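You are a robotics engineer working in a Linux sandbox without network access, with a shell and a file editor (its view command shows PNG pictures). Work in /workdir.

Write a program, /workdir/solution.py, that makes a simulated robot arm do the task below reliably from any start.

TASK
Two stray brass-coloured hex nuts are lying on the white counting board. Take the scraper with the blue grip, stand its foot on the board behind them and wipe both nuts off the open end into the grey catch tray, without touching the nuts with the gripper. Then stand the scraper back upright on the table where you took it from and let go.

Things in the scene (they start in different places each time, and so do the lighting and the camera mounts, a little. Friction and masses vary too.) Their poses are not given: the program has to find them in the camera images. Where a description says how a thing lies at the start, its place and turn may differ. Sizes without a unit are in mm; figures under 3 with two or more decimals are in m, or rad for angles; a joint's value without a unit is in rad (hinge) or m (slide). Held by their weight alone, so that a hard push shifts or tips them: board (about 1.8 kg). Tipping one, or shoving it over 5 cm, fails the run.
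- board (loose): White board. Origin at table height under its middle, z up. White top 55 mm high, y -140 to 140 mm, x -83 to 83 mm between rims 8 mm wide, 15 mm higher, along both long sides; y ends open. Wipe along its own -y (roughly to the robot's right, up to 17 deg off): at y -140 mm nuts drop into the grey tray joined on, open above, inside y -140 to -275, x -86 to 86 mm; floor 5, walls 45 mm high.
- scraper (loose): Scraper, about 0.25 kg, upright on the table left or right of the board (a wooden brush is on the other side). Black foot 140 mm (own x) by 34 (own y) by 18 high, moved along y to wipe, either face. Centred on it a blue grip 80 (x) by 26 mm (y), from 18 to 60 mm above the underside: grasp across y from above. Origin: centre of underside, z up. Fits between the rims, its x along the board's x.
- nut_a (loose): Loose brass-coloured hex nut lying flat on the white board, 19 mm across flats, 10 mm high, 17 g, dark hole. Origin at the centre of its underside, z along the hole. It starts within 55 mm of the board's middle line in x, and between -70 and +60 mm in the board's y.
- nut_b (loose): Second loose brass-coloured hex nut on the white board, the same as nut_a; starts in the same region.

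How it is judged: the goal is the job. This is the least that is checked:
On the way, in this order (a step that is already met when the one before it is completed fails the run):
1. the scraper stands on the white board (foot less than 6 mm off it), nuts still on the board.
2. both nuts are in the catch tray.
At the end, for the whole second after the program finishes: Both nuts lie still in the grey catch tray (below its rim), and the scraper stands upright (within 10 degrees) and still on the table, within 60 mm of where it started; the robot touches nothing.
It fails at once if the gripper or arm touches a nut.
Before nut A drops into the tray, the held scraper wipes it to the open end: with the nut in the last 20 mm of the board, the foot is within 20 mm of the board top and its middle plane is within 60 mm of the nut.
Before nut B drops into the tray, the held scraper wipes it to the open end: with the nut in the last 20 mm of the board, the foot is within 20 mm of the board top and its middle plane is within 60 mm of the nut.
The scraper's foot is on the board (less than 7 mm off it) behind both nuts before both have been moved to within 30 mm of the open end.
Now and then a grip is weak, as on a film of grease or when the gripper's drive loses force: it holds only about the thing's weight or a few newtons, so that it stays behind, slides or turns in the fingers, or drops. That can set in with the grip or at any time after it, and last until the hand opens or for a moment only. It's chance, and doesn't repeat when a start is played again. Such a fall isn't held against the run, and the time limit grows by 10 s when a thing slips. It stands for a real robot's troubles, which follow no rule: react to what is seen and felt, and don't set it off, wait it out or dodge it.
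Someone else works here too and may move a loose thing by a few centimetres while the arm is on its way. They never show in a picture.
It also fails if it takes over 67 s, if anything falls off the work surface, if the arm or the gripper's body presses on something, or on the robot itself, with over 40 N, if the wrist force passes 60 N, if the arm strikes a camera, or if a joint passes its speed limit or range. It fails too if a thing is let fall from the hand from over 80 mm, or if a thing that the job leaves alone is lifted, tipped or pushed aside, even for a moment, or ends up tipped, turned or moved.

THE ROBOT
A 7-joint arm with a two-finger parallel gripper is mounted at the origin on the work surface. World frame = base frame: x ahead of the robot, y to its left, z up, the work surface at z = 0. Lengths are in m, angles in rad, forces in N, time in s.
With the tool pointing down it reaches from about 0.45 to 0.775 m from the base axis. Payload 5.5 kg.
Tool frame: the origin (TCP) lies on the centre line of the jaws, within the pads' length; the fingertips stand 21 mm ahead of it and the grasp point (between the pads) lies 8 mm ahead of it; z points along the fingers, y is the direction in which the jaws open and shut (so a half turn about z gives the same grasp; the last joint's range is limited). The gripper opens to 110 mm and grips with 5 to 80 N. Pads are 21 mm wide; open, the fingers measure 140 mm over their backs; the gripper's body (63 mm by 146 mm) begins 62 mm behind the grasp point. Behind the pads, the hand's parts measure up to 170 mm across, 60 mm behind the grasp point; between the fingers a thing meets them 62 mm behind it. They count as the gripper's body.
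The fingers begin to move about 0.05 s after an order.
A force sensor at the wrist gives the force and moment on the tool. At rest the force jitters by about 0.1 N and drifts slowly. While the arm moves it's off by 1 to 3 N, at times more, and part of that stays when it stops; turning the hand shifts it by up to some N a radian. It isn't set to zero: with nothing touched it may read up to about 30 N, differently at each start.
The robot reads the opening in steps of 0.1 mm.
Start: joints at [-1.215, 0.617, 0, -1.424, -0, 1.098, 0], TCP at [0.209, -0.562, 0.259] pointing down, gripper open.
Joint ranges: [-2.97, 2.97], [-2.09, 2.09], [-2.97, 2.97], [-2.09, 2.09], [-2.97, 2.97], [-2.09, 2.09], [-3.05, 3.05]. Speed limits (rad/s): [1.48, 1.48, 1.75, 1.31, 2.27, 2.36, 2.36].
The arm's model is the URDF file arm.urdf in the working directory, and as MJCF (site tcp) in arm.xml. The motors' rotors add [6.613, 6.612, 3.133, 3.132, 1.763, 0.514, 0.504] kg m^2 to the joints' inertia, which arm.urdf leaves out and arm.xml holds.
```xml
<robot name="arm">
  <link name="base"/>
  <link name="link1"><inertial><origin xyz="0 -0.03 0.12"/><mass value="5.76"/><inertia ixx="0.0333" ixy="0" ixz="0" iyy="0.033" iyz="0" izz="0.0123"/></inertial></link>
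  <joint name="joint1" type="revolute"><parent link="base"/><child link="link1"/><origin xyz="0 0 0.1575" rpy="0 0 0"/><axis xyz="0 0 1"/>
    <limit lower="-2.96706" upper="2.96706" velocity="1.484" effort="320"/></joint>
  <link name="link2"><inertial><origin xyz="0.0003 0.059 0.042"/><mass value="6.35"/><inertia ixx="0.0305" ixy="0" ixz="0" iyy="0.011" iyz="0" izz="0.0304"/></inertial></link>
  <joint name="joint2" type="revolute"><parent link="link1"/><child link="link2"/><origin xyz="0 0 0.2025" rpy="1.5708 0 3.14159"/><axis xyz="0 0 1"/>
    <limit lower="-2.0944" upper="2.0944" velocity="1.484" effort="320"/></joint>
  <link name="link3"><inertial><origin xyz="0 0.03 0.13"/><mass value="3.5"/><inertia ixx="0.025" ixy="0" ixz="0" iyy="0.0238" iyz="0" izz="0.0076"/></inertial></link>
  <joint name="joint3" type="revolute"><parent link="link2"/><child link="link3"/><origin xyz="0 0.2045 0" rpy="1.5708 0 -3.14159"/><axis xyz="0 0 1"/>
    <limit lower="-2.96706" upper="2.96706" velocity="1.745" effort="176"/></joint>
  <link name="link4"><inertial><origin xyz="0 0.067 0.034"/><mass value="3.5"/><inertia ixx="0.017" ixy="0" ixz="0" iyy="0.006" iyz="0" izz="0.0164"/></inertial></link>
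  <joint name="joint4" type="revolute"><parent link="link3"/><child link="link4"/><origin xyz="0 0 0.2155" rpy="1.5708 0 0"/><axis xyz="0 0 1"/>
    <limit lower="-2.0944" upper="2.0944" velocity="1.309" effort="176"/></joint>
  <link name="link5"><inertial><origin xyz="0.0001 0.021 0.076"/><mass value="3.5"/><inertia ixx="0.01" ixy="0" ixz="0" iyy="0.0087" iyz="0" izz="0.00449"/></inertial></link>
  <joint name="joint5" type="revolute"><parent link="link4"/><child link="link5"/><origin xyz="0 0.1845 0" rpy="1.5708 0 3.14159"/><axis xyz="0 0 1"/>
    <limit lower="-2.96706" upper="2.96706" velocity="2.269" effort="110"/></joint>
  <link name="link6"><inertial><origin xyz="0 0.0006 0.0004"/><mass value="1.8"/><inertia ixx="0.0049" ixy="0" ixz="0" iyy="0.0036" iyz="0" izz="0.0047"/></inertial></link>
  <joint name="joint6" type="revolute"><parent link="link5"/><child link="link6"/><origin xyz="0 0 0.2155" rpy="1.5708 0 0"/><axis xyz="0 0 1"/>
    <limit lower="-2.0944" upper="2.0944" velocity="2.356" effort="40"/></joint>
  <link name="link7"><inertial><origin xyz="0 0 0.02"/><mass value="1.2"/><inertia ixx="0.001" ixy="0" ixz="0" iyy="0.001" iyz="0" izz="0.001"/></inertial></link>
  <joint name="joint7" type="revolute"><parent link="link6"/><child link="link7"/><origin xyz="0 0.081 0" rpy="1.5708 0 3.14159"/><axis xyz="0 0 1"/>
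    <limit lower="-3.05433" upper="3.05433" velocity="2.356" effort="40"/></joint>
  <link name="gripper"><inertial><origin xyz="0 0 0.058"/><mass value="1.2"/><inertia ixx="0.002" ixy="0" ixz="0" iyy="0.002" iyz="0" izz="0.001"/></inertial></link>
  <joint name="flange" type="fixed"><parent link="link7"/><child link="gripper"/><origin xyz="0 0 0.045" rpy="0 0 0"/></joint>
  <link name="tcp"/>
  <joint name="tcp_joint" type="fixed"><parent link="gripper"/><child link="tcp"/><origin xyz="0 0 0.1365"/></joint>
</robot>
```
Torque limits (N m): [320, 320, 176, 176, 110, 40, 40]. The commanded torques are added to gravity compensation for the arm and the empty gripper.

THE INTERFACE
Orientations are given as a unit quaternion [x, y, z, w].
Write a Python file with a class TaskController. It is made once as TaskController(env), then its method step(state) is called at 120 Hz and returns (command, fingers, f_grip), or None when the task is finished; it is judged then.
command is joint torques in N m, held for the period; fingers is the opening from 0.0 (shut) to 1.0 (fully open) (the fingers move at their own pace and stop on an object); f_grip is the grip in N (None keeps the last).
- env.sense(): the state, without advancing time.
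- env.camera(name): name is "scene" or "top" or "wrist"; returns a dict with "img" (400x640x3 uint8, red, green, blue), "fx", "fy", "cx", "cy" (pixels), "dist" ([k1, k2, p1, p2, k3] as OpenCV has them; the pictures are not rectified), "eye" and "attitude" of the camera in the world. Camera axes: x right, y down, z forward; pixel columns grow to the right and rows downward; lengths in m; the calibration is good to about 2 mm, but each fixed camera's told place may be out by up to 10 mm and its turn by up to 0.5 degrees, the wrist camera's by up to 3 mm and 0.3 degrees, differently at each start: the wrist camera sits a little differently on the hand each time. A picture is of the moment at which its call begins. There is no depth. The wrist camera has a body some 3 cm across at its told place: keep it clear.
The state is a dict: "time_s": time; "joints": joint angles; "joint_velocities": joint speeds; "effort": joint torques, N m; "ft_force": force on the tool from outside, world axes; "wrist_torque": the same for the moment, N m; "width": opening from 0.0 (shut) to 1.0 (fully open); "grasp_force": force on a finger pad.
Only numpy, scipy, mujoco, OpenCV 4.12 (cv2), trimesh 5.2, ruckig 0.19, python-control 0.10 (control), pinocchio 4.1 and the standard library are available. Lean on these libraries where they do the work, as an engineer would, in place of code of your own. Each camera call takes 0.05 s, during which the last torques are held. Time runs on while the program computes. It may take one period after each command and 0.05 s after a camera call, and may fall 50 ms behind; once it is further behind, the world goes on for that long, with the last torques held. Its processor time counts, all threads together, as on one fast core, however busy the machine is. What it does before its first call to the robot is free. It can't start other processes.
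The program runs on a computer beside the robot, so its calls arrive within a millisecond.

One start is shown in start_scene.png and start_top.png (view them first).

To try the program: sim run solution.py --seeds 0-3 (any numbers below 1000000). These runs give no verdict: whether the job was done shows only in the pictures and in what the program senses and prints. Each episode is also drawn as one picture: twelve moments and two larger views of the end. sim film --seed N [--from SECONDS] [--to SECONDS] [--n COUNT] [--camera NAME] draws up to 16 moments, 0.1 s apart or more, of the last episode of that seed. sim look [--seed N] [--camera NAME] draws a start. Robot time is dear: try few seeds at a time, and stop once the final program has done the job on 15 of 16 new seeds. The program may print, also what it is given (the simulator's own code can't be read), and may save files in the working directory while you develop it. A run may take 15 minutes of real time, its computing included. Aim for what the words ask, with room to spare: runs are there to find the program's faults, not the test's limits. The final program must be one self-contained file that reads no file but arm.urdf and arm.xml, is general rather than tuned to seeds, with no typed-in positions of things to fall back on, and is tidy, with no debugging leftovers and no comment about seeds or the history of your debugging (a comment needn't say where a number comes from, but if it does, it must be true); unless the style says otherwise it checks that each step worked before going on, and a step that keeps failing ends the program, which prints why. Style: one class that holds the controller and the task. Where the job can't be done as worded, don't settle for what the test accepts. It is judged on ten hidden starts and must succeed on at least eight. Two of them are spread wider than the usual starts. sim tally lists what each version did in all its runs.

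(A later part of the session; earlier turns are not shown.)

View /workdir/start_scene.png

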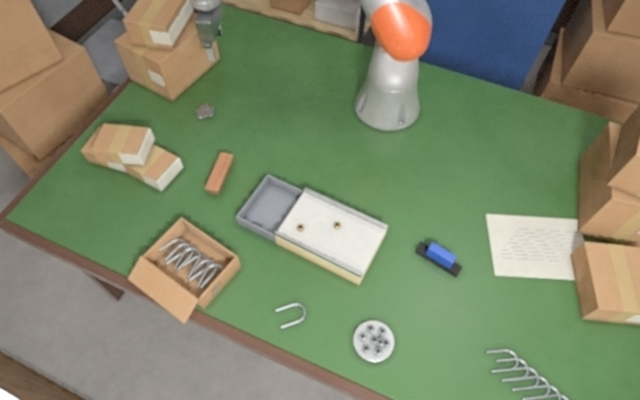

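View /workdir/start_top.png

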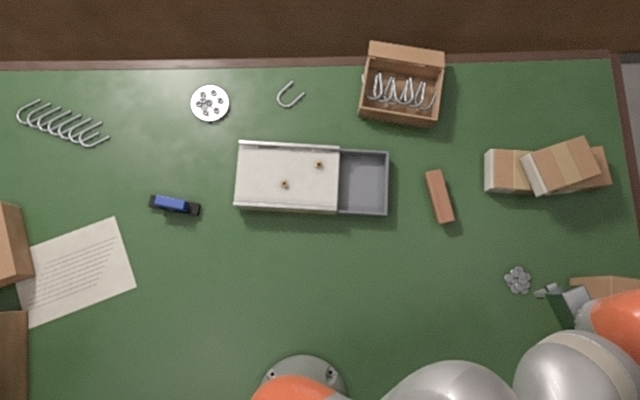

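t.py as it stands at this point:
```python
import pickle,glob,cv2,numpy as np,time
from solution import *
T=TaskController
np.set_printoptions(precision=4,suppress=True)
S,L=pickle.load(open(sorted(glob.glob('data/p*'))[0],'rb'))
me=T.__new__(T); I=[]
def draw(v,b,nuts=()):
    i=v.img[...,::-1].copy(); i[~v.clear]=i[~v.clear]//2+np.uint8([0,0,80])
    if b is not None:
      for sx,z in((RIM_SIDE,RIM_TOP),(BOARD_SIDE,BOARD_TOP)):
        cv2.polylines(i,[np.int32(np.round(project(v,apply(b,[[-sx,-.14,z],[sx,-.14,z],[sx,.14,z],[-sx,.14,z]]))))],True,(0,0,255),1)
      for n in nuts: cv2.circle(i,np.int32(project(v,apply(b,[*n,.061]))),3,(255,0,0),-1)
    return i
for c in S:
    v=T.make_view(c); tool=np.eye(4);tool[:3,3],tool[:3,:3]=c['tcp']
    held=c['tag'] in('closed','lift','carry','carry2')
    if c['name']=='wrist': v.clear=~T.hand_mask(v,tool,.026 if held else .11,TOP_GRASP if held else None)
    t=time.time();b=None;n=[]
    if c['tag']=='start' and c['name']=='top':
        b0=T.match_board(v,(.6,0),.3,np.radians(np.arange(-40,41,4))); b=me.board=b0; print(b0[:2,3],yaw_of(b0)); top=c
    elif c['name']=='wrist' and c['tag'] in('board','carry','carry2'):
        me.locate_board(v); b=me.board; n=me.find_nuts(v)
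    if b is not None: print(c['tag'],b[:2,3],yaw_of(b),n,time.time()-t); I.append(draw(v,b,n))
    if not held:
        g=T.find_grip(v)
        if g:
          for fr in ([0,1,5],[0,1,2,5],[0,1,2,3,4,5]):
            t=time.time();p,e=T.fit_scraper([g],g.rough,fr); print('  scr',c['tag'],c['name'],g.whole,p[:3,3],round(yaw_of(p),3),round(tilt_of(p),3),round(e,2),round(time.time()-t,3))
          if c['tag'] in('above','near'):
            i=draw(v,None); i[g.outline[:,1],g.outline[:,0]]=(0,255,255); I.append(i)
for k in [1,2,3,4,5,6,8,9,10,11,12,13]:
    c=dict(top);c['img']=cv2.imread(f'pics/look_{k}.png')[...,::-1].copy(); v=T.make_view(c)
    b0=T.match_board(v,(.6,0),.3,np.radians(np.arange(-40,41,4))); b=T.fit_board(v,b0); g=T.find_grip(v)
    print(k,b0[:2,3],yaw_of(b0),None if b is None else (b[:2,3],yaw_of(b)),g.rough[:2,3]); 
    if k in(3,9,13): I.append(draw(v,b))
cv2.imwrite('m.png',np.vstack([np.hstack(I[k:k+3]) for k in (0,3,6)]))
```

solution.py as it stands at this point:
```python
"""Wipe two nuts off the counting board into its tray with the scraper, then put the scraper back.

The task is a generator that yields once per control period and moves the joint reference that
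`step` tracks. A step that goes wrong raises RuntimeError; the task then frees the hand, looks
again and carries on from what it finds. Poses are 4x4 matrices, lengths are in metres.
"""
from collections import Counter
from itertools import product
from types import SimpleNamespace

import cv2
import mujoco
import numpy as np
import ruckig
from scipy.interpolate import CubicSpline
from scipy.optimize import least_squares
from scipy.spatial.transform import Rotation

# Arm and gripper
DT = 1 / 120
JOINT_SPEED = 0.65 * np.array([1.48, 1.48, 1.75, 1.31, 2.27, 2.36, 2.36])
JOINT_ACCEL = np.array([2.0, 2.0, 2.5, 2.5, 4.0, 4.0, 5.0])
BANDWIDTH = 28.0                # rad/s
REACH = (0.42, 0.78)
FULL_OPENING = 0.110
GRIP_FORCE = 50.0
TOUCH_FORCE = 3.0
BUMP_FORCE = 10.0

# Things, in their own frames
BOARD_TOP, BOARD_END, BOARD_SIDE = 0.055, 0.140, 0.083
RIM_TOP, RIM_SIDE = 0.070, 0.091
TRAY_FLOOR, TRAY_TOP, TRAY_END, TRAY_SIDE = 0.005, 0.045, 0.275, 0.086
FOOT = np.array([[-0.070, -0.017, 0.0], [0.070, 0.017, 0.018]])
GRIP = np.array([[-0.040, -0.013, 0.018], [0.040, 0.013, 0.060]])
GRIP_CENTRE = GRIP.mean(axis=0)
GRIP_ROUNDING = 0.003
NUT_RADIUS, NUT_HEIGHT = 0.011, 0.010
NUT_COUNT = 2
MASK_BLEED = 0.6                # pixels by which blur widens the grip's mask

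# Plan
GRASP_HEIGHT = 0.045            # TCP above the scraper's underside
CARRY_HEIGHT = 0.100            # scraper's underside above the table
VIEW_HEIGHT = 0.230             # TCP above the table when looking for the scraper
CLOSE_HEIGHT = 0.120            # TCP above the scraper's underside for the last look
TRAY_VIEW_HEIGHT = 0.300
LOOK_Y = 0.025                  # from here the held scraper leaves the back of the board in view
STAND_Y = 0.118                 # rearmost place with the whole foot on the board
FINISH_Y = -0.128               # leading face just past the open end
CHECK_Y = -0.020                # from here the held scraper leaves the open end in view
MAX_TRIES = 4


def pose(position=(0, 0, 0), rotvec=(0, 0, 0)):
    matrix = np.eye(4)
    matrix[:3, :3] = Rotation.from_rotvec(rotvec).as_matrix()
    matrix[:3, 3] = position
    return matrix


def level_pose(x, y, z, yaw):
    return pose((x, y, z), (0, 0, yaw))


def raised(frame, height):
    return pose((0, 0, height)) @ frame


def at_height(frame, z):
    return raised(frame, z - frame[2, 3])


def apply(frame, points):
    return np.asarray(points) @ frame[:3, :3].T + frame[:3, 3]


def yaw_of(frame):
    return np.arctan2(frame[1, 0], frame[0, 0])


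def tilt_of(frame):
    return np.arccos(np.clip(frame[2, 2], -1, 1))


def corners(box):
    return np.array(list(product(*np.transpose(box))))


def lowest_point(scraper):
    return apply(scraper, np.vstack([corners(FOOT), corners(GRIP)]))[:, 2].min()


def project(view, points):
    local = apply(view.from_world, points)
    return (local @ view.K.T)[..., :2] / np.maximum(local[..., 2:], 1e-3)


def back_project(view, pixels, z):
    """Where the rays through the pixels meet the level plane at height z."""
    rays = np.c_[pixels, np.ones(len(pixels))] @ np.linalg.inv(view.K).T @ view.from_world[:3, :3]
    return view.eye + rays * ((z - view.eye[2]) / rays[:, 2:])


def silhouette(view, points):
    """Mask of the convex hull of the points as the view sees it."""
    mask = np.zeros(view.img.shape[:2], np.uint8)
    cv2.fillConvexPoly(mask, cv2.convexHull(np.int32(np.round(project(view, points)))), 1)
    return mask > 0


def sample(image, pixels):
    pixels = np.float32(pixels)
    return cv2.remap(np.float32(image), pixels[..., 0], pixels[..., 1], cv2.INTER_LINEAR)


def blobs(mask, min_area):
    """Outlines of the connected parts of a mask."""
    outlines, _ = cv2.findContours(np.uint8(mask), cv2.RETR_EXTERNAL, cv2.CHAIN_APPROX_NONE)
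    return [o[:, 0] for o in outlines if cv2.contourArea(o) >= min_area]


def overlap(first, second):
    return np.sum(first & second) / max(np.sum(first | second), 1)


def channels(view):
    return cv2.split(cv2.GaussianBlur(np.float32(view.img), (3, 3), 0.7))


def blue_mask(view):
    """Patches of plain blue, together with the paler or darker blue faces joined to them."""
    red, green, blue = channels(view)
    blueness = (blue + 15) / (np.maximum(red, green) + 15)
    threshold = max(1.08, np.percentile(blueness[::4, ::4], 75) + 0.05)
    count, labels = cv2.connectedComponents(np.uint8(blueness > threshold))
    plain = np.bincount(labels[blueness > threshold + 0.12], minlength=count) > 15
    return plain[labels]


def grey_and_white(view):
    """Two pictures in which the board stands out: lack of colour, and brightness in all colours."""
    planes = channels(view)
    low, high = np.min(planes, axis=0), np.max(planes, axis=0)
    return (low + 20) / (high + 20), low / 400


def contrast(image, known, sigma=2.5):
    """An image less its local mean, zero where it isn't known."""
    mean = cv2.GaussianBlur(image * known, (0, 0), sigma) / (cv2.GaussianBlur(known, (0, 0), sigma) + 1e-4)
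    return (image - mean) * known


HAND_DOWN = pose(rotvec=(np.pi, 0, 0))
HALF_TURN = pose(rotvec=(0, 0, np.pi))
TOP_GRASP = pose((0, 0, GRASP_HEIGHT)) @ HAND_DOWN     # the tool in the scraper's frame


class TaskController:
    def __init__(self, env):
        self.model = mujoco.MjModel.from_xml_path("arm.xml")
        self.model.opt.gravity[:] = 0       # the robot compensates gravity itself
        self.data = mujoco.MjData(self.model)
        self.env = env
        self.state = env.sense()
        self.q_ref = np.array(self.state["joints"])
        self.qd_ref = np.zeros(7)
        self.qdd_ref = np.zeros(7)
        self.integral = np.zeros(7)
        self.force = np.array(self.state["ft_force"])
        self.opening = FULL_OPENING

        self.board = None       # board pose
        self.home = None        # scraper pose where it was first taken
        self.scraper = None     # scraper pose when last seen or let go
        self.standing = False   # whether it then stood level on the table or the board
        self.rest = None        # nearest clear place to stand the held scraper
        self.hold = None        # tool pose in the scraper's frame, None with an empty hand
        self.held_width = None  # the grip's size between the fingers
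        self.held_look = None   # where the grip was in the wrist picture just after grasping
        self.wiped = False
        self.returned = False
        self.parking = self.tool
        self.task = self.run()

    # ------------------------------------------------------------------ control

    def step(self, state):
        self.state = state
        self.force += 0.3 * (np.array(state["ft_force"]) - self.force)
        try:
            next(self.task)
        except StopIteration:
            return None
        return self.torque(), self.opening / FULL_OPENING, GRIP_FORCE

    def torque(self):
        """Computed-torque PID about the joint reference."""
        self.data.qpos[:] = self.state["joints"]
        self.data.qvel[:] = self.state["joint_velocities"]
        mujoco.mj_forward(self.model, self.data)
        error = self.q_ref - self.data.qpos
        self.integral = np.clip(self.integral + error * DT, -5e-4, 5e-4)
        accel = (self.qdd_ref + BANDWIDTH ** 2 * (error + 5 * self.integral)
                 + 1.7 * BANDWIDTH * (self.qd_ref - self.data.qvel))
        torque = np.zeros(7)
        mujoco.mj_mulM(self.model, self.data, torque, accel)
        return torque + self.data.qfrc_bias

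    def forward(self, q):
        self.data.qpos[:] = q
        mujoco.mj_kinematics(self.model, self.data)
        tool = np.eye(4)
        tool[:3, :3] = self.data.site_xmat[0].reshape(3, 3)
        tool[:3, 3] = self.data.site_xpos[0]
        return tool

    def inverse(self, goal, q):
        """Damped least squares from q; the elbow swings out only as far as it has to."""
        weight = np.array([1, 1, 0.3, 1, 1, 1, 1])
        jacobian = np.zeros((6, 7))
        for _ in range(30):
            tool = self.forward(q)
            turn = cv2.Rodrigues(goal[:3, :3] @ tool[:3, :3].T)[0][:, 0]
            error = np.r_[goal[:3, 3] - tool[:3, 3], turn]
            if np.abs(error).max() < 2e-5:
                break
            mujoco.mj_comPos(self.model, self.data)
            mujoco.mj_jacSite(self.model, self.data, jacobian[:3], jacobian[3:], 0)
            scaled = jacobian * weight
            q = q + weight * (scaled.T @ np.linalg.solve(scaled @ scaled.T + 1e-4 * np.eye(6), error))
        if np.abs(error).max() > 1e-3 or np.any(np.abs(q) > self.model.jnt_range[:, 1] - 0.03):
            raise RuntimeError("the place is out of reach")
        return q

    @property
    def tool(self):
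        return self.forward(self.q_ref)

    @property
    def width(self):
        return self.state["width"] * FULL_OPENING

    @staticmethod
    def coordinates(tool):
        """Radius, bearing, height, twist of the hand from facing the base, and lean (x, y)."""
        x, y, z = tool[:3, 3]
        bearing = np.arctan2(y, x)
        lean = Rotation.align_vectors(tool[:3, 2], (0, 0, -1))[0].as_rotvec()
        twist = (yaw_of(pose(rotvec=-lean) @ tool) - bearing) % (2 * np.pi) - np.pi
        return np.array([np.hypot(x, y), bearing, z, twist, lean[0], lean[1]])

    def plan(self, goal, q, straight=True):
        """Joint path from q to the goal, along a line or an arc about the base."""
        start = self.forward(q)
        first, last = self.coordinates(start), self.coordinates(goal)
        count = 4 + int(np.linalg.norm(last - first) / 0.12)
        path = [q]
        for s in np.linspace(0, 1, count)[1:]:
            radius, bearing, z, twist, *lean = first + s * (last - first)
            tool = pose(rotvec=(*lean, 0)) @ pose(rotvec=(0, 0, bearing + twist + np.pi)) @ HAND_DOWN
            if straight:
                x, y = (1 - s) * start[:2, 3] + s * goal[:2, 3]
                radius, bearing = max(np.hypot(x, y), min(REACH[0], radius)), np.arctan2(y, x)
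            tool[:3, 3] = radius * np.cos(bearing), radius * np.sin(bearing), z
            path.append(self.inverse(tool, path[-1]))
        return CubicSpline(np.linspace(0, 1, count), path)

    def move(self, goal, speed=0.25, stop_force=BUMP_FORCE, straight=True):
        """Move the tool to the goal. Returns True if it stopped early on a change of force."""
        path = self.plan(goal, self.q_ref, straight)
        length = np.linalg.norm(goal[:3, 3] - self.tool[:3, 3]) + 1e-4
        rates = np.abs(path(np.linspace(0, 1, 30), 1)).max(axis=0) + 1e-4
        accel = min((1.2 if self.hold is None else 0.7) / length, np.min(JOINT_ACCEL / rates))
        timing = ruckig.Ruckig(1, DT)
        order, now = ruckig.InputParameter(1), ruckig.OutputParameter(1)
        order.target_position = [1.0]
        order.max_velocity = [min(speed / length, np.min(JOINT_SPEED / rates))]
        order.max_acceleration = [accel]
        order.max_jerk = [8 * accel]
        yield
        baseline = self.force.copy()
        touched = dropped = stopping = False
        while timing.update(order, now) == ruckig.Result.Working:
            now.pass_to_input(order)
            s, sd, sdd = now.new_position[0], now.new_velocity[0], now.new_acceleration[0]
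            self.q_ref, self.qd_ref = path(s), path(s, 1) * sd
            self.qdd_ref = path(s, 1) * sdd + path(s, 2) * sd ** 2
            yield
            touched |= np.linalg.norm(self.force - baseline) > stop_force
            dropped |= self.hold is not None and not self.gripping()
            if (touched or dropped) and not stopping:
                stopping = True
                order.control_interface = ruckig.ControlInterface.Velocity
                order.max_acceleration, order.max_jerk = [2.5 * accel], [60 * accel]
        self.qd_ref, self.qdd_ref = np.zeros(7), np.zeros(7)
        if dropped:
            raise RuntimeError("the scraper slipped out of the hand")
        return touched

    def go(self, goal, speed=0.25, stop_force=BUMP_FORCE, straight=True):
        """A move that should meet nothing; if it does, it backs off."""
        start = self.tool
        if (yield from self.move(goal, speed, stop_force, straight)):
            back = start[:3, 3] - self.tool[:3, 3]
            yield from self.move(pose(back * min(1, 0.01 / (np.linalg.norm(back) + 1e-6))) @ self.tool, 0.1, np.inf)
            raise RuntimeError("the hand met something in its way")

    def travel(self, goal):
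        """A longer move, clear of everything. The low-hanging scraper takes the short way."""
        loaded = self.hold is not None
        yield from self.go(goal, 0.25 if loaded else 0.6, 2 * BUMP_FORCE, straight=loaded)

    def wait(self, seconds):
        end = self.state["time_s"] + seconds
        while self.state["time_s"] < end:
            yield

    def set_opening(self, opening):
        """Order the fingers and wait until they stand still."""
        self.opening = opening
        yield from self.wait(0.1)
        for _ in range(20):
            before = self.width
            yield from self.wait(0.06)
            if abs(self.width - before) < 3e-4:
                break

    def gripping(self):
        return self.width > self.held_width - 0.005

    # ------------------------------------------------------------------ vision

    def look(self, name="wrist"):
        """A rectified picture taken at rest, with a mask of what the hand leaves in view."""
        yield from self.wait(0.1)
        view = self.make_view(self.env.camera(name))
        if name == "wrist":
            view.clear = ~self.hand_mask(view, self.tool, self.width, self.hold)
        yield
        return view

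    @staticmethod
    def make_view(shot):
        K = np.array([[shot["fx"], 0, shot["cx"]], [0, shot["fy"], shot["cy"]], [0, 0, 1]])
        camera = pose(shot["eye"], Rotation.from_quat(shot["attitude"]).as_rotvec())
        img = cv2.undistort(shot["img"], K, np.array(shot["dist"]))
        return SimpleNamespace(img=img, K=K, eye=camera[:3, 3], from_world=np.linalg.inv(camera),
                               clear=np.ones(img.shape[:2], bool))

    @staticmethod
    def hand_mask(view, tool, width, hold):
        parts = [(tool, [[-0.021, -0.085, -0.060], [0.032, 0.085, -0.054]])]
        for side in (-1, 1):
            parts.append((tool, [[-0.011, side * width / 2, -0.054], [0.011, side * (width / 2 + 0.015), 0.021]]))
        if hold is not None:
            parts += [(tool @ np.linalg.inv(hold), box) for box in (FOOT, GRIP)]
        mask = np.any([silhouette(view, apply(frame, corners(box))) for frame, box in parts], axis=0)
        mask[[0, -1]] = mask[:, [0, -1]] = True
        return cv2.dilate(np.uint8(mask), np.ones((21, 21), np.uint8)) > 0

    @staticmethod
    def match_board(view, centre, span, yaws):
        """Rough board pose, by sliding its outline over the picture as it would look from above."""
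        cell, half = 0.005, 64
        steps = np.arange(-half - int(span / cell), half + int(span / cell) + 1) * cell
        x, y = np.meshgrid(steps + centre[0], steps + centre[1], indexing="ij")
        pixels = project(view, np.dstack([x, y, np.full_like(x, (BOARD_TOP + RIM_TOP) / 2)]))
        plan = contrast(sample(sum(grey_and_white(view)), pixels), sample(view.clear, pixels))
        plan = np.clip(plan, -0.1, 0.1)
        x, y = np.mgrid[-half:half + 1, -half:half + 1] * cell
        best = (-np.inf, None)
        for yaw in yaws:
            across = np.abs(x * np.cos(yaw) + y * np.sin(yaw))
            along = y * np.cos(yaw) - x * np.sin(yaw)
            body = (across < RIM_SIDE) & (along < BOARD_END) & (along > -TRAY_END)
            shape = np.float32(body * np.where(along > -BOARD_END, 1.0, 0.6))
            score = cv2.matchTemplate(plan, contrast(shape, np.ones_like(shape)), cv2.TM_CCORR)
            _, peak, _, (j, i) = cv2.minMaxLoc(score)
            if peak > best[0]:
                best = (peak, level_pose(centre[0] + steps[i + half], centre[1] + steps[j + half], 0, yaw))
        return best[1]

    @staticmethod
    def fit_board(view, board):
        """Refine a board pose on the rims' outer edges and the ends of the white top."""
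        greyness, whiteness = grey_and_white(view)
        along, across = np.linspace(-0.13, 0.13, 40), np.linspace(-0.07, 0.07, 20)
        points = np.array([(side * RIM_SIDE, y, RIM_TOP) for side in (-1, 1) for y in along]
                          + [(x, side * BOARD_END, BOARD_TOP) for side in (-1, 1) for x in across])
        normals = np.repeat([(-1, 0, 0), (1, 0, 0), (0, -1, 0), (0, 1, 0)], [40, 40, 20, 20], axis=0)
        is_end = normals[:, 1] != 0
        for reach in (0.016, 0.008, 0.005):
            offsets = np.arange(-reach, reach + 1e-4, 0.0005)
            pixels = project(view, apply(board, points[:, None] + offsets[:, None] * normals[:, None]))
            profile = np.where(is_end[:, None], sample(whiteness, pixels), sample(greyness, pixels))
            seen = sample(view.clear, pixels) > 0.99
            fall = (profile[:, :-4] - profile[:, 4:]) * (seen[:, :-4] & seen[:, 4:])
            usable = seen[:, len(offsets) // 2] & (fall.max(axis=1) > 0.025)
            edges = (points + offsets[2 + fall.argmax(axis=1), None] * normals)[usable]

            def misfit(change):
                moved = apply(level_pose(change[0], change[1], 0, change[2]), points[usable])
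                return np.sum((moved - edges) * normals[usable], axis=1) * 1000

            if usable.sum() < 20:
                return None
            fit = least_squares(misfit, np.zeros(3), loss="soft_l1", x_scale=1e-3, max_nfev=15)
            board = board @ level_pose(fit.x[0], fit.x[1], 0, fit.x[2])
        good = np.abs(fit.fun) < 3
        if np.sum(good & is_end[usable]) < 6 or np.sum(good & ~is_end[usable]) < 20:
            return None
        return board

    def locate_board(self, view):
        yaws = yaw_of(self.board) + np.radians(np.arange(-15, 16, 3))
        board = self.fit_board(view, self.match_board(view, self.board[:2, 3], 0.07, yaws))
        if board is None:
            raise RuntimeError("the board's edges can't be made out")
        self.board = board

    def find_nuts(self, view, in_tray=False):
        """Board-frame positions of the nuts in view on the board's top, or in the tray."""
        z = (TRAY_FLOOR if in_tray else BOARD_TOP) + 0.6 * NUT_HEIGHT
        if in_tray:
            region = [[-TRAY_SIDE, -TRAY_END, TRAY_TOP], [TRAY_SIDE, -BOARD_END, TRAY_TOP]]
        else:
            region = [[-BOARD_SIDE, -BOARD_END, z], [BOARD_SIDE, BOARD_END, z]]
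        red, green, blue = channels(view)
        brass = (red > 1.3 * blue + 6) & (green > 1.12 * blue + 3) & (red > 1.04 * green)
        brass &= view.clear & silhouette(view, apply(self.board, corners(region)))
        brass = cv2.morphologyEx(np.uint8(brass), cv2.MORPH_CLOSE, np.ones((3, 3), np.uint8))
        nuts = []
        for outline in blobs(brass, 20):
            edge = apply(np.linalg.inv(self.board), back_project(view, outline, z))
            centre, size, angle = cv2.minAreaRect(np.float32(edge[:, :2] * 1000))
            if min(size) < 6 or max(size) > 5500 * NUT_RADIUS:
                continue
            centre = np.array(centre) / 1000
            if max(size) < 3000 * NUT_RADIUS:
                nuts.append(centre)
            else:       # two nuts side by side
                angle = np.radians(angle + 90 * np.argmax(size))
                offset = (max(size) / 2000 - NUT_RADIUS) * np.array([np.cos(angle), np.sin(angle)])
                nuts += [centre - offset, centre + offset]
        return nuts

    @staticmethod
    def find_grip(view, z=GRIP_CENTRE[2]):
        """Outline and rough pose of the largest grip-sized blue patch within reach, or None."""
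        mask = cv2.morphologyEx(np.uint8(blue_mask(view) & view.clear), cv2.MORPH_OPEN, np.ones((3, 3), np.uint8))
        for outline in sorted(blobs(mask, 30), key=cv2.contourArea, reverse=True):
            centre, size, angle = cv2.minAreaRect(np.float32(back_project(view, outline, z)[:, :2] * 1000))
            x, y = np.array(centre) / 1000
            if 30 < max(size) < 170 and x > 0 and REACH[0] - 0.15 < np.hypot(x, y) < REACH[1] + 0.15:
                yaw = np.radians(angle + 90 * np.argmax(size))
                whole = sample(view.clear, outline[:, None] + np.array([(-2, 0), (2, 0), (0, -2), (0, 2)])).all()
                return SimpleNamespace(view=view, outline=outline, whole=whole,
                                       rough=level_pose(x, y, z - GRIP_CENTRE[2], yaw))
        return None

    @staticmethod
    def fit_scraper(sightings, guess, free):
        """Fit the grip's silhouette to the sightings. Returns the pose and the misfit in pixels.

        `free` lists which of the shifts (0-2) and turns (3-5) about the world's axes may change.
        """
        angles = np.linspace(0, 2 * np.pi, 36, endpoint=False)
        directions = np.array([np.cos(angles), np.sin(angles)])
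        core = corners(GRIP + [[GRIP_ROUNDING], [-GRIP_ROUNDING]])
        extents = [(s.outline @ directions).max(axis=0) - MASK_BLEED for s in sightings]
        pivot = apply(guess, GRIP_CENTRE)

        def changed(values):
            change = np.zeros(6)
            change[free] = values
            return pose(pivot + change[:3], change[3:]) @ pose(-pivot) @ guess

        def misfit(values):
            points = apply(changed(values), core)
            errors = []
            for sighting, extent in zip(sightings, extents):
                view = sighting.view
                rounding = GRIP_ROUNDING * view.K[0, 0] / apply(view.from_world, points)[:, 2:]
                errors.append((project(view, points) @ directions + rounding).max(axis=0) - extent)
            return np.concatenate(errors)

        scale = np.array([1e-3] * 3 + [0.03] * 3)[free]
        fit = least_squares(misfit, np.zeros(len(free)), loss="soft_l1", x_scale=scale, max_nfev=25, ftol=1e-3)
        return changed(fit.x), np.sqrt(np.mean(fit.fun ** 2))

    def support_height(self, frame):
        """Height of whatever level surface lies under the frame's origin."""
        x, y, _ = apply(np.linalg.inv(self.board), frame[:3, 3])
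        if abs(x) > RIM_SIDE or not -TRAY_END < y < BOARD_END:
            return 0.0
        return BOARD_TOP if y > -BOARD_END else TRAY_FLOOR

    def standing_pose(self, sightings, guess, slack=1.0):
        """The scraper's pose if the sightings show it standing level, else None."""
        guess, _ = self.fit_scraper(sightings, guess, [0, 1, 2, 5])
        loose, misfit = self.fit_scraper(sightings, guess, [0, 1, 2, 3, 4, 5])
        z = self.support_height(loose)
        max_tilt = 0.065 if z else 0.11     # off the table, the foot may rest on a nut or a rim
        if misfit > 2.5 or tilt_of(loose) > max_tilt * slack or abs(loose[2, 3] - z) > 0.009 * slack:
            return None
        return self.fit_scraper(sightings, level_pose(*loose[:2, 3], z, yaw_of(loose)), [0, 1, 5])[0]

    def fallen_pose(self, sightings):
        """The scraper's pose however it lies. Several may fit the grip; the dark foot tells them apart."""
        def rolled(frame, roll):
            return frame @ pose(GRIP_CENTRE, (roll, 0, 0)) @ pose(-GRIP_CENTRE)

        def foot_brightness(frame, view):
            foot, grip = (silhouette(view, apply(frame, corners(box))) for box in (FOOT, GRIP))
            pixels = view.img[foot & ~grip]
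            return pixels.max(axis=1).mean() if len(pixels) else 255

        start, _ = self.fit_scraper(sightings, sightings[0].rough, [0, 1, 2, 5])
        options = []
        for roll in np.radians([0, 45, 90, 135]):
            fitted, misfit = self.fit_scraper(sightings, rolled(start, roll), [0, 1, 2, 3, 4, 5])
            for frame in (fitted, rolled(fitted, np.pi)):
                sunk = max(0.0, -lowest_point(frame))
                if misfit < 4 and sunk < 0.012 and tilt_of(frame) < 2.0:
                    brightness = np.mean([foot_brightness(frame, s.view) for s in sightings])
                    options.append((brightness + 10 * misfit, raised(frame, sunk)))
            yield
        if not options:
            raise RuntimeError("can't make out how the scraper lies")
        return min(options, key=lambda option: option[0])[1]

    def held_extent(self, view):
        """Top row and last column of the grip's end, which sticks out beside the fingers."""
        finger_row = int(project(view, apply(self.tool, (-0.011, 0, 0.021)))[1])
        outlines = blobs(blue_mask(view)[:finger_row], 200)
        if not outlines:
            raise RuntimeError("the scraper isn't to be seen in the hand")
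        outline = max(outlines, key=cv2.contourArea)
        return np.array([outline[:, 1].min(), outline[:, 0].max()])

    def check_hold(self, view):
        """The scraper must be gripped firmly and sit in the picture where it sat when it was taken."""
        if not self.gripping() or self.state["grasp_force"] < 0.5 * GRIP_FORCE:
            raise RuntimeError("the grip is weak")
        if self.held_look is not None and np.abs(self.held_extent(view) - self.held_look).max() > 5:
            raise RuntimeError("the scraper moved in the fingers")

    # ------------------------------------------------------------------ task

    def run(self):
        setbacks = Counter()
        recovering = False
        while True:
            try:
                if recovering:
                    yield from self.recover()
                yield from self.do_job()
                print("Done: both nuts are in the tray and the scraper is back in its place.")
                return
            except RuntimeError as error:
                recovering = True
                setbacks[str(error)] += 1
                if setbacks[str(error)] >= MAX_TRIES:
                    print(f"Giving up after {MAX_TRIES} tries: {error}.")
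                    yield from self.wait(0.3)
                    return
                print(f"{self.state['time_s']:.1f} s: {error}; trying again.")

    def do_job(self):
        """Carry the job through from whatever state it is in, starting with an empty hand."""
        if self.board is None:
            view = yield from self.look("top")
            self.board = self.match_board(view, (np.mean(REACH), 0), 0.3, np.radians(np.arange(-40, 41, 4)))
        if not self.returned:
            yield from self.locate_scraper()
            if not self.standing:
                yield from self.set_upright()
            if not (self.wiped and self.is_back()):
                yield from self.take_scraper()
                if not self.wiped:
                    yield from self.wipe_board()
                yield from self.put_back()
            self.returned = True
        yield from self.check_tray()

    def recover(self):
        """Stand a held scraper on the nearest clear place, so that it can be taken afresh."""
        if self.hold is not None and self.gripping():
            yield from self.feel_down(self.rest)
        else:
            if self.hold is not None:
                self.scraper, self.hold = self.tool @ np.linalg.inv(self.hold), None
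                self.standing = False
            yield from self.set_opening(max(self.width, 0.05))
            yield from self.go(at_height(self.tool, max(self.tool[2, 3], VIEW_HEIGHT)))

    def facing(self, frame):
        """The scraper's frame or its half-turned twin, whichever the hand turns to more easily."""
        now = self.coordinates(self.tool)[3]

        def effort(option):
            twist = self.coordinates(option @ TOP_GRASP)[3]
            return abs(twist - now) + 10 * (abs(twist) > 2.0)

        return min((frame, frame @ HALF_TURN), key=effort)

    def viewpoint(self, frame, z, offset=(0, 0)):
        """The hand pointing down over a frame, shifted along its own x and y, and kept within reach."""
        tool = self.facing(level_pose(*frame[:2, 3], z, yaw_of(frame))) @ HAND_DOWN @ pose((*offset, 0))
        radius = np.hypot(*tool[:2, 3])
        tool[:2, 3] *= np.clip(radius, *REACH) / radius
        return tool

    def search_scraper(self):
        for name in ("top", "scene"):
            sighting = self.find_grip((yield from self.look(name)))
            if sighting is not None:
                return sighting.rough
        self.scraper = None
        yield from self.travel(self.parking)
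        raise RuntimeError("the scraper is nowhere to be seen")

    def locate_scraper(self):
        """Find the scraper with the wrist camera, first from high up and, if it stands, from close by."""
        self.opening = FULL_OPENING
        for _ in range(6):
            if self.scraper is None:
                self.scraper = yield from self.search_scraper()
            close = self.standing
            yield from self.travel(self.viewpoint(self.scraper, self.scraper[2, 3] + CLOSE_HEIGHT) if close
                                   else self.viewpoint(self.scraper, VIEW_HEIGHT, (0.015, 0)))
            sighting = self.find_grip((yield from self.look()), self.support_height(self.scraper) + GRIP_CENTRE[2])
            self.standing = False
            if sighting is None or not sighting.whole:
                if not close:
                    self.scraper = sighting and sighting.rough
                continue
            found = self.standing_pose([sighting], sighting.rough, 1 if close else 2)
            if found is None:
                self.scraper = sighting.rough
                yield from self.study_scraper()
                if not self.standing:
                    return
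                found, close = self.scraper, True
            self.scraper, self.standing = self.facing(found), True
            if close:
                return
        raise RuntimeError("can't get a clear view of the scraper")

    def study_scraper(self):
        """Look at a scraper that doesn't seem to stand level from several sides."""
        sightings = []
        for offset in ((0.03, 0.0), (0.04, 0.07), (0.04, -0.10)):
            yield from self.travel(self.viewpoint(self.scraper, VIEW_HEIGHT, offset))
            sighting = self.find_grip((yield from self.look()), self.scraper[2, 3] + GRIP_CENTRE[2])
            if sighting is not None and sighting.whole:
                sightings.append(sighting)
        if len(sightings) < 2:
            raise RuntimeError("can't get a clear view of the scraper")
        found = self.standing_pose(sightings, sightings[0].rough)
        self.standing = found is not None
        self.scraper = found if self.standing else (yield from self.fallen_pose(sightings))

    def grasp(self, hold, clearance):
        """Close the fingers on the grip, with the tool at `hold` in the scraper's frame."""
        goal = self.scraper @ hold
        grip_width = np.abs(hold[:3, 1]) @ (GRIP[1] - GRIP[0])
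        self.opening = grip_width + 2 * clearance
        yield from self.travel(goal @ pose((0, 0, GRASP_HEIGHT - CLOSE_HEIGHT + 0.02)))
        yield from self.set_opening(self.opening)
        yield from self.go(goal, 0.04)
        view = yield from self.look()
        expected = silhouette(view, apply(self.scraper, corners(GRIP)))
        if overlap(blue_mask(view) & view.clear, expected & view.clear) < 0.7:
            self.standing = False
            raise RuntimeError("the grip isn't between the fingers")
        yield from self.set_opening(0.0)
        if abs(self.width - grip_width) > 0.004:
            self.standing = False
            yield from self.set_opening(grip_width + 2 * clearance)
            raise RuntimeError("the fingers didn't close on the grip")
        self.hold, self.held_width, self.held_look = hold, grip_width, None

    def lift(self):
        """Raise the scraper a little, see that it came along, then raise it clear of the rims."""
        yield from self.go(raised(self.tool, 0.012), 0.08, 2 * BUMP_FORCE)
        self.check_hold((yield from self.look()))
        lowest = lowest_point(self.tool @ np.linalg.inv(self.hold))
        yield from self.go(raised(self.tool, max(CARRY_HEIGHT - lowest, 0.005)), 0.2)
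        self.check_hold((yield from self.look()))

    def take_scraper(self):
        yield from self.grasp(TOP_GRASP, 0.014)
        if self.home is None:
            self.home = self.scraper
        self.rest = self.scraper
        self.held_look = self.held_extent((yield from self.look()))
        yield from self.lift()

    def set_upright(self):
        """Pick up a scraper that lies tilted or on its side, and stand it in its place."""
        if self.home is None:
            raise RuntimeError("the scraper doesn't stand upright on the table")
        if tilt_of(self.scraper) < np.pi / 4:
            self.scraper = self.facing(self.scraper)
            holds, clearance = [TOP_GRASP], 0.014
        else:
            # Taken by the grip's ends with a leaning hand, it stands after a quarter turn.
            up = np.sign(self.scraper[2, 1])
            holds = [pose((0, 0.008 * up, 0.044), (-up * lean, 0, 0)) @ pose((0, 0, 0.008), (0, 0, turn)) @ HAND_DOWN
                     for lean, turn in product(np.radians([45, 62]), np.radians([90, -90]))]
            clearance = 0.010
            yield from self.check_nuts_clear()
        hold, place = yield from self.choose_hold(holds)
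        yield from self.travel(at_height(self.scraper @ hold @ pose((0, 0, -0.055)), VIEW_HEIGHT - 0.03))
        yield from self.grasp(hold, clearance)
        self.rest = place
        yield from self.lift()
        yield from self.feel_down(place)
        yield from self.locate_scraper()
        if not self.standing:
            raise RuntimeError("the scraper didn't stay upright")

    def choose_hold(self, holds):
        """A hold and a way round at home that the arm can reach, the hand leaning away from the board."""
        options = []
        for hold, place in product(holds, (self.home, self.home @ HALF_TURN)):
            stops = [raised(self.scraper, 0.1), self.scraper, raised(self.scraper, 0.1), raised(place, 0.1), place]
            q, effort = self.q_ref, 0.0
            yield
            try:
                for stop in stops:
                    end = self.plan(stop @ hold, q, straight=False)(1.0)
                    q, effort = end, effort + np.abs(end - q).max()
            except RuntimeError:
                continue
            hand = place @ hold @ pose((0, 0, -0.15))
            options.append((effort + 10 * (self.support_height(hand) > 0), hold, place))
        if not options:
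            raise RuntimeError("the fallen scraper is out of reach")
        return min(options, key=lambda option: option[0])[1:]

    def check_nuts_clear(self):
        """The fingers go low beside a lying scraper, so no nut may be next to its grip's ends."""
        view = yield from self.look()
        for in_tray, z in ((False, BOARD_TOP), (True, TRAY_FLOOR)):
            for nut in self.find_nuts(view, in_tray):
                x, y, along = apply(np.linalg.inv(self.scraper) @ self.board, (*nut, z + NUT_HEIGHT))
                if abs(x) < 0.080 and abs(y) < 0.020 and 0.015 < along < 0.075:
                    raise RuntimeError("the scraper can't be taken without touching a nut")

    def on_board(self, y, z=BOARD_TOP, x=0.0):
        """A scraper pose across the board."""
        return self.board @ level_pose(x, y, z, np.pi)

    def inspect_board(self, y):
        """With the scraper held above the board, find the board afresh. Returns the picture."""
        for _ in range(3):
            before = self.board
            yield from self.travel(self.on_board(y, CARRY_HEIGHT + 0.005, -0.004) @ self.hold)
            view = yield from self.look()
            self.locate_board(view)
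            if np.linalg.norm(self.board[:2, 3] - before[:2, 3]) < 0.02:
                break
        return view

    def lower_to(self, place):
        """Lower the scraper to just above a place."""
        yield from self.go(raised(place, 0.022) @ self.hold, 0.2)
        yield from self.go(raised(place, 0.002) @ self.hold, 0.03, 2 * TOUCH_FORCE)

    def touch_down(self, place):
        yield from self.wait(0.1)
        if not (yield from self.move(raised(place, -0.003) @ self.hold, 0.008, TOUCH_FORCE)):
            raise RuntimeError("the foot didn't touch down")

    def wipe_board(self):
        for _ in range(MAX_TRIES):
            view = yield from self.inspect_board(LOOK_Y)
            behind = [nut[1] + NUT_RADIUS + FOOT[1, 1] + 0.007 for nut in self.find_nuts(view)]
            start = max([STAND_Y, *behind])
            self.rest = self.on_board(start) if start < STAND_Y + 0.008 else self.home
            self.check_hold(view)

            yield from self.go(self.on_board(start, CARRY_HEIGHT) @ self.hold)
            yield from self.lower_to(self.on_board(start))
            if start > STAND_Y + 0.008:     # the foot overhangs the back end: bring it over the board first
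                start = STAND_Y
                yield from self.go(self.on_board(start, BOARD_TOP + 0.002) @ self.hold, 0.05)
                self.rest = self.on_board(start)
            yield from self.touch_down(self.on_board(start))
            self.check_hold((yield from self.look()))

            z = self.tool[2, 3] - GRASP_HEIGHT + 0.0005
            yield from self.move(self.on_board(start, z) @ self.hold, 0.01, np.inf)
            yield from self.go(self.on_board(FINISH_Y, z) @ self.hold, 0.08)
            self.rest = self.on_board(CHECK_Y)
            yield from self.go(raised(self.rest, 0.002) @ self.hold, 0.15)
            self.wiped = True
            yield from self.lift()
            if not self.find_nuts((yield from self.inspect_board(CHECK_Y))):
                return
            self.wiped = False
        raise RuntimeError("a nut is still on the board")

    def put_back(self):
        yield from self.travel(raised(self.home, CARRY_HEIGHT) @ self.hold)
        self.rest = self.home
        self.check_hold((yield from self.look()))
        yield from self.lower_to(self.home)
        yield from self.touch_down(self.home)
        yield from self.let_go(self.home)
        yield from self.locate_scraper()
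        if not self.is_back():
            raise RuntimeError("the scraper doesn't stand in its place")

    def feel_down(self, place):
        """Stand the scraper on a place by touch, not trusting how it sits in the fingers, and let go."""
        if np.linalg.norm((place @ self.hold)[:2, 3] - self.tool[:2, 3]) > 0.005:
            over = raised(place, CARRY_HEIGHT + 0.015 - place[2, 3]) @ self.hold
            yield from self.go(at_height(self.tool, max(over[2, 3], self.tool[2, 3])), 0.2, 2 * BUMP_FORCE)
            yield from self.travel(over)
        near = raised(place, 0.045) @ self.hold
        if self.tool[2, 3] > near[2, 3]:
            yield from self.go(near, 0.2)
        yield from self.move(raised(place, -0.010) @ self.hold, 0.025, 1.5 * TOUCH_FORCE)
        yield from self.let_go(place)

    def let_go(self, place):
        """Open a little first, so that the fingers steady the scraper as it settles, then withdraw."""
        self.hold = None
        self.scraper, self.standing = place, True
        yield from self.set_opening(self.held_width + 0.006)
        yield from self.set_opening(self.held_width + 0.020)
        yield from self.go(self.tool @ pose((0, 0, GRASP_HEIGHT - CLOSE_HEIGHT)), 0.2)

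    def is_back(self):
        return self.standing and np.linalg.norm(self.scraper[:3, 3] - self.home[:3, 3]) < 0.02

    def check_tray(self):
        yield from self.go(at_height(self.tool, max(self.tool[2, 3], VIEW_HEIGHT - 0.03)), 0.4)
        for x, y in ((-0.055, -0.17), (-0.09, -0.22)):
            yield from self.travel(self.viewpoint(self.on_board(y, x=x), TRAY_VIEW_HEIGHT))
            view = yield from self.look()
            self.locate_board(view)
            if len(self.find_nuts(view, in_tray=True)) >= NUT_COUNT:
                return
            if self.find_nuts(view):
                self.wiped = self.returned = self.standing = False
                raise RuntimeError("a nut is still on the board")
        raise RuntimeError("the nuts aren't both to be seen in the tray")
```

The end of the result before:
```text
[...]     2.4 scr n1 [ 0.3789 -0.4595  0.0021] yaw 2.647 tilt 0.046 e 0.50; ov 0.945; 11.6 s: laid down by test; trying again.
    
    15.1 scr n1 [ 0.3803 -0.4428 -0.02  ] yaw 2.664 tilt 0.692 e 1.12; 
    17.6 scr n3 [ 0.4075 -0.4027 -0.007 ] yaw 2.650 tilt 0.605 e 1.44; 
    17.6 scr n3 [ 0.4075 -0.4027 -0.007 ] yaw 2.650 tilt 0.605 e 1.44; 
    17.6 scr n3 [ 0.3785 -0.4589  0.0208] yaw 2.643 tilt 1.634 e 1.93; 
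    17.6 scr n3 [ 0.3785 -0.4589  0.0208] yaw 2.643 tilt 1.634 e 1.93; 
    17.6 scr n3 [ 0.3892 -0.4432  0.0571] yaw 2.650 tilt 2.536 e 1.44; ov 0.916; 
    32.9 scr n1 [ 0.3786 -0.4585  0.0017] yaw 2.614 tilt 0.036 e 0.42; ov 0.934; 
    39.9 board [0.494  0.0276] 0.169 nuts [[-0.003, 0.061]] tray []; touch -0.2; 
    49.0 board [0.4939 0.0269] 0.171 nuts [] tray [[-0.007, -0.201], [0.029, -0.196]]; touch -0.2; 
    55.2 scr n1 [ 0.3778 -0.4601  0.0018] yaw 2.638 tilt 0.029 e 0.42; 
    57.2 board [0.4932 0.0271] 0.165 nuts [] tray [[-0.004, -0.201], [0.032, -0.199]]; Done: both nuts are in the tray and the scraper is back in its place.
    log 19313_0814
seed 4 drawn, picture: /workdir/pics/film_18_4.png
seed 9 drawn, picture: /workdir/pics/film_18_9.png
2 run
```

```bash
cd /workdir; python - <<'E'
s=open('solution.py').read()
a=s.index("    def run(self)");b=s.index("    def facing")
s=s[:a]+'''    def run(self):
        setbacks = Counter()
        reason = None
        while True:
            try:
                if reason is not None:
                    yield from self.recover(keep_hold=setbacks[reason] == 1)
                yield from self.do_job()
                print("Done: both nuts are in the tray and the scraper is back in its place.")
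                return
            except RuntimeError as error:
                reason = str(error)
                setbacks[reason] += 1
                if setbacks[reason] >= MAX_TRIES:
                    print(f"Giving up after {MAX_TRIES} tries: {reason}.")
                    yield from self.wait(0.3)
                    return
                print(f"{self.state['time_s']:.1f} s: {reason}; trying again.")

    def do_job(self):
        """Carry the job through from whatever state it is in."""
        if self.board is None:
            view = yield from self.look("top")
            self.board = self.match_board(view, (np.mean(REACH), 0), 0.35, np.radians(np.arange(-40, 41, 4)))
        if self.hold is None and not self.returned:
            yield from self.locate_scraper()
            if not self.standing:
                yield from self.set_upright()
            if not (self.wiped and self.is_back()):
                yield from self.take_scraper()
        if self.hold is not None:
            if not self.wiped:
                yield from self.wipe_board()
            yield from self.put_back()
        self.returned = True
        yield from self.check_tray()

    def recover(self, keep_hold):
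        """Get clear. A scraper that isn't held well is stood on the nearest free place, to be taken afresh."""
        if self.hold is not None and not self.gripping():
            self.scraper, self.hold, self.standing = self.tool @ np.linalg.inv(self.hold), None, False
        if self.hold is None:
            yield from self.set_opening(max(self.width, 0.05))
            yield from self.go(at_height(self.tool, max(self.tool[2, 3], VIEW_HEIGHT)))
        elif keep_hold and self.held_look is not None and self.holds_well((yield from self.look())):
            yield from self.lift()
        else:
            yield from self.feel_down(self.rest)

'''+s[b:]
a=s.index("    def held_extent");b=s.index("    # ------------------------------------------------------------------ task")
s=s[:a]+'''    def held_extent(self, view):
        """Top row and last column of the grip's end, which sticks out beside the fingers; NaN if unseen."""
        finger_row = int(project(view, apply(self.tool, (-0.011, 0, 0.021)))[1])
        outlines = blobs(blue_mask(view)[:finger_row], 200)
        if not outlines:
            return np.full(2, np.nan)
        outline = max(outlines, key=cv2.contourArea)
        return np.array([outline[:, 1].min(), outline[:, 0].max()])

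    def holds_well(self, view):
        """Whether the scraper is gripped firmly and sits in the picture where it sat when it was taken."""
        if not self.gripping() or self.state["grasp_force"] < 0.5 * GRIP_FORCE:
            return False
        return self.held_look is None or np.abs(self.held_extent(view) - self.held_look).max() <= 5

    def check_hold(self, view):
        if not self.holds_well(view):
            raise RuntimeError("the scraper is slipping in the fingers")

'''+s[b:]
a=s.index("    def wipe_board");b=s.index("    def put_back")
s=s[:a]+'''    def wipe_board(self):
        """Stand the foot at the back of the board, wipe to the open end and see that the board is bare."""
        view = yield from self.inspect_board(LOOK_Y)
        behind = [y + NUT_RADIUS + FOOT[1, 1] + 0.007 for _, y in self.find_nuts(view)]
        start = max([STAND_Y, *behind])
        overhangs = start > STAND_Y + 0.008
        self.rest = self.home if overhangs else self.on_board(start)
        self.check_hold(view)

        yield from self.go(self.on_board(start, CARRY_HEIGHT) @ self.hold)
        yield from self.lower_to(self.on_board(start))
        if overhangs:       # a nut lies at the very back: bring the foot wholly over the board first
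            start = STAND_Y
            yield from self.go(self.on_board(start, BOARD_TOP + 0.002) @ self.hold, 0.05)
            self.rest = self.on_board(start)
        yield from self.touch_down(self.on_board(start))
        self.check_hold((yield from self.look()))

        z = self.tool[2, 3] - GRASP_HEIGHT + 0.0005     # just grazing, so that the board isn't dragged
        yield from self.move(self.on_board(start, z) @ self.hold, 0.01, np.inf)
        yield from self.go(self.on_board(FINISH_Y, z) @ self.hold, 0.08)
        self.rest = self.on_board(CHECK_Y)
        yield from self.go(raised(self.rest, 0.002) @ self.hold, 0.15)
        self.wiped = True
        yield from self.lift()
        if self.find_nuts((yield from self.inspect_board(CHECK_Y))):
            self.wiped = False
            raise RuntimeError("a nut is still on the board")

'''+s[b:]
s=s.replace("self.model.jnt_range[:, 1] - 0.03","self.model.jnt_range[:, 1] - 0.02")
s=s.replace("the task then frees the hand, looks\nagain","the task then gets clear, looks\nagain")
open('solution.py','w').write(s)
E
cat > t8.py <<'E'
exec(open('t.py').read().split('for c in S:')[0])
import solution
pk=[]; mm=cv2.minMaxLoc
def f(s): r=mm(s); pk.append(r[1]); return r
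cv2.minMaxLoc=f
for k in [1,2,3,4,5,6,8,9,10,11,12,13]:
    c=dict(S[0]);c['img']=cv2.imread(f'pics/look_{k}.png')[...,::-1].copy(); v=T.make_view(c); pk.clear()
    Y=np.radians(np.arange(-40,41,4)); b=T.match_board(v,(.6,0),.35,Y); a=max(pk); pk.clear()
    v.clear=~silhouette(v,apply(b,corners([[-.12,-.3,0],[.12,.17,.07]]))); T.match_board(v,(.6,0),.35,Y); print(k,b[:2,3],round(a,1),round(max(pk),1))
E
python t8.py
cat > shift.txt <<'E'

_B4=TaskController
class TaskController(_B4):
    n=0
    def inspect_board(s,y):
        v=yield from super().inspect_board(y); s.n+=1
        if s.n==1: s.board=s.board@pose((.028,0,0)); print('INJECT stale board')
        return v
E
cat solution.py wrap.txt shift.txt > fs.py; sim run fs.py --seeds 12; cat solution.py wrap.txt > dev.py;  sim run dev.py --seeds 20-23 | grep -v scr.n
```

```text
1 [0.51  0.035] 20.5 9.3
2 [0.535 0.145] 20.5 8.4
3 [0.57  0.135] 21.4 8.2
4 [0.535 0.04 ] 19.0 6.7
5 [0.47  0.165] 24.5 6.7
6 [0.605 0.065] 16.7 8.5
8 [0.455 0.05 ] 23.3 10.3
9 [0.565 0.205] 19.7 8.0
10 [0.48  0.045] 24.4 6.5
11 [0.585 0.135] 20.3 5.2
12 [0.435 0.17 ] 25.0 6.1
13 [0.615 0.17 ] 17.6 6.3
seed 12: ran (33.95 s)
  peaks (forces smoothed over 0.04 s; joint_speed as a share of its limit): {'wrist_N': 9.47, 'joint_speed': 0.64}
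  printed:
    
    2.0 scr n1 [ 0.6148 -0.2421  0.0065] yaw 0.020 tilt 0.005 e 0.36; 
    2.9 scr n1 [ 0.6153 -0.2424  0.0041] yaw 0.018 tilt 0.013 e 0.34; ov 0.975; 
    9.4 board [0.6039 0.1532] -0.193 nuts [[-0.037, -0.117], [0.027, 0.109]] tray []; INJECT stale board
    11.8 s: the hand met something in its way; trying again.
    
    14.2 board [0.6041 0.153 ] -0.191 nuts [[-0.038, -0.117], [0.027, 0.109]] tray []; 
    14.9 board [0.6041 0.1533] -0.194 nuts [[-0.037, -0.117], [0.027, 0.109]] tray []; touch -0.2; 
    24.9 board [0.6039 0.1521] -0.19 nuts [] tray []; touch -0.2; 
    30.7 scr n1 [ 0.6149 -0.2423  0.0041] yaw 0.013 tilt 0.011 e 0.37; 
    32.6 board [0.6023 0.1529] -0.194 nuts [] tray [[-0.033, -0.227], [0.03, -0.236]]; Done: both nuts are in the tray and the scraper is back in its place.
    log 19532_0627
seed 12 drawn, picture: /workdir/pics/film_19_12.png
1 run
seed 20: ran (28.96 s)
  peaks (forces smoothed over 0.04 s; joint_speed as a share of its limit): {'wrist_N': 5.44, 'joint_speed': 0.55}
  printed:
    
    9.4 board [0.5147 0.0017] 0.014 nuts [[-0.026, -0.079], [0.034, 0.097]] tray []; touch -0.2; 
    19.1 board [0.5145 0.0011] 0.017 nuts [] tray [[-0.027, -0.19], [0.027, -0.19]]; touch -0.1; 
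    27.7 board [0.5126 0.0016] 0.014 nuts [] tray [[-0.025, -0.188], [0.03, -0.189]]; Done: both nuts are in the tray and the scraper is back in its place.
    log 19623_1736
seed 21: ran (28.52 s)
  peaks (forces smoothed over 0.04 s; joint_speed as a share of its limit): {'wrist_N': 5.42, 'joint_speed': 0.58}
  printed:
    
    9.4 board [0.5863 0.0228] -0.245 nuts [[-0.025, 0.099]] tray []; touch -0.2; 
    19.1 board [0.5859 0.022 ] -0.243 nuts [] tray [[-0.027, -0.208]]; touch -0.2; 
    27.2 board [0.5848 0.0221] -0.247 nuts [] tray [[-0.024, -0.211], [0.037, -0.212]]; Done: both nuts are in the tray and the scraper is back in its place.
    log 19623_0995
seed 22: ran (30.47 s)
  peaks (forces smoothed over 0.04 s; joint_speed as a share of its limit): {'wrist_N': 5.29, 'joint_speed': 0.65}
  printed:
    
    10.7 board [ 0.5512 -0.0617] 0.094 nuts [[-0.011, 0.094], [0.035, -0.041]] tray []; touch -0.2; 
    20.3 board [ 0.5511 -0.0618] 0.096 nuts [] tray [[-0.016, -0.181], [0.037, -0.182]]; touch -0.1; 
    29.2 board [ 0.5502 -0.0618] 0.093 nuts [] tray [[-0.015, -0.182], [0.038, -0.182]]; Done: both nuts are in the tray and the scraper is back in its place.
    log 19623_0675
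seed 23: ran (27.14 s, 0.05 s of it while the program computed)
  peaks (forces smoothed over 0.04 s; joint_speed as a share of its limit): {'wrist_N': 7.59, 'joint_speed': 0.64}
  printed:
    
    9.2 board [0.6018 0.0673] -0.23 nuts [[0.042, -0.074]] tray []; touch -0.0; 
    18.3 board [0.6016 0.0658] -0.231 nuts [] tray [[-0.016, -0.19], [0.039, -0.188]]; touch -0.1; 
    25.8 board [0.5992 0.0668] -0.237 nuts [] tray [[-0.012, -0.188], [0.044, -0.188]]; Done: both nuts are in the tray and the scraper is back in its place.
    log 19623_2123
seed 20 drawn, picture: /workdir/pics/film_23_20.png
seed 21 drawn, picture: /workdir/pics/film_23_21.png
seed 22 drawn, picture: /workdir/pics/film_23_22.png
seed 23 drawn, picture: /workdir/pics/film_23_23.png
4 run
```

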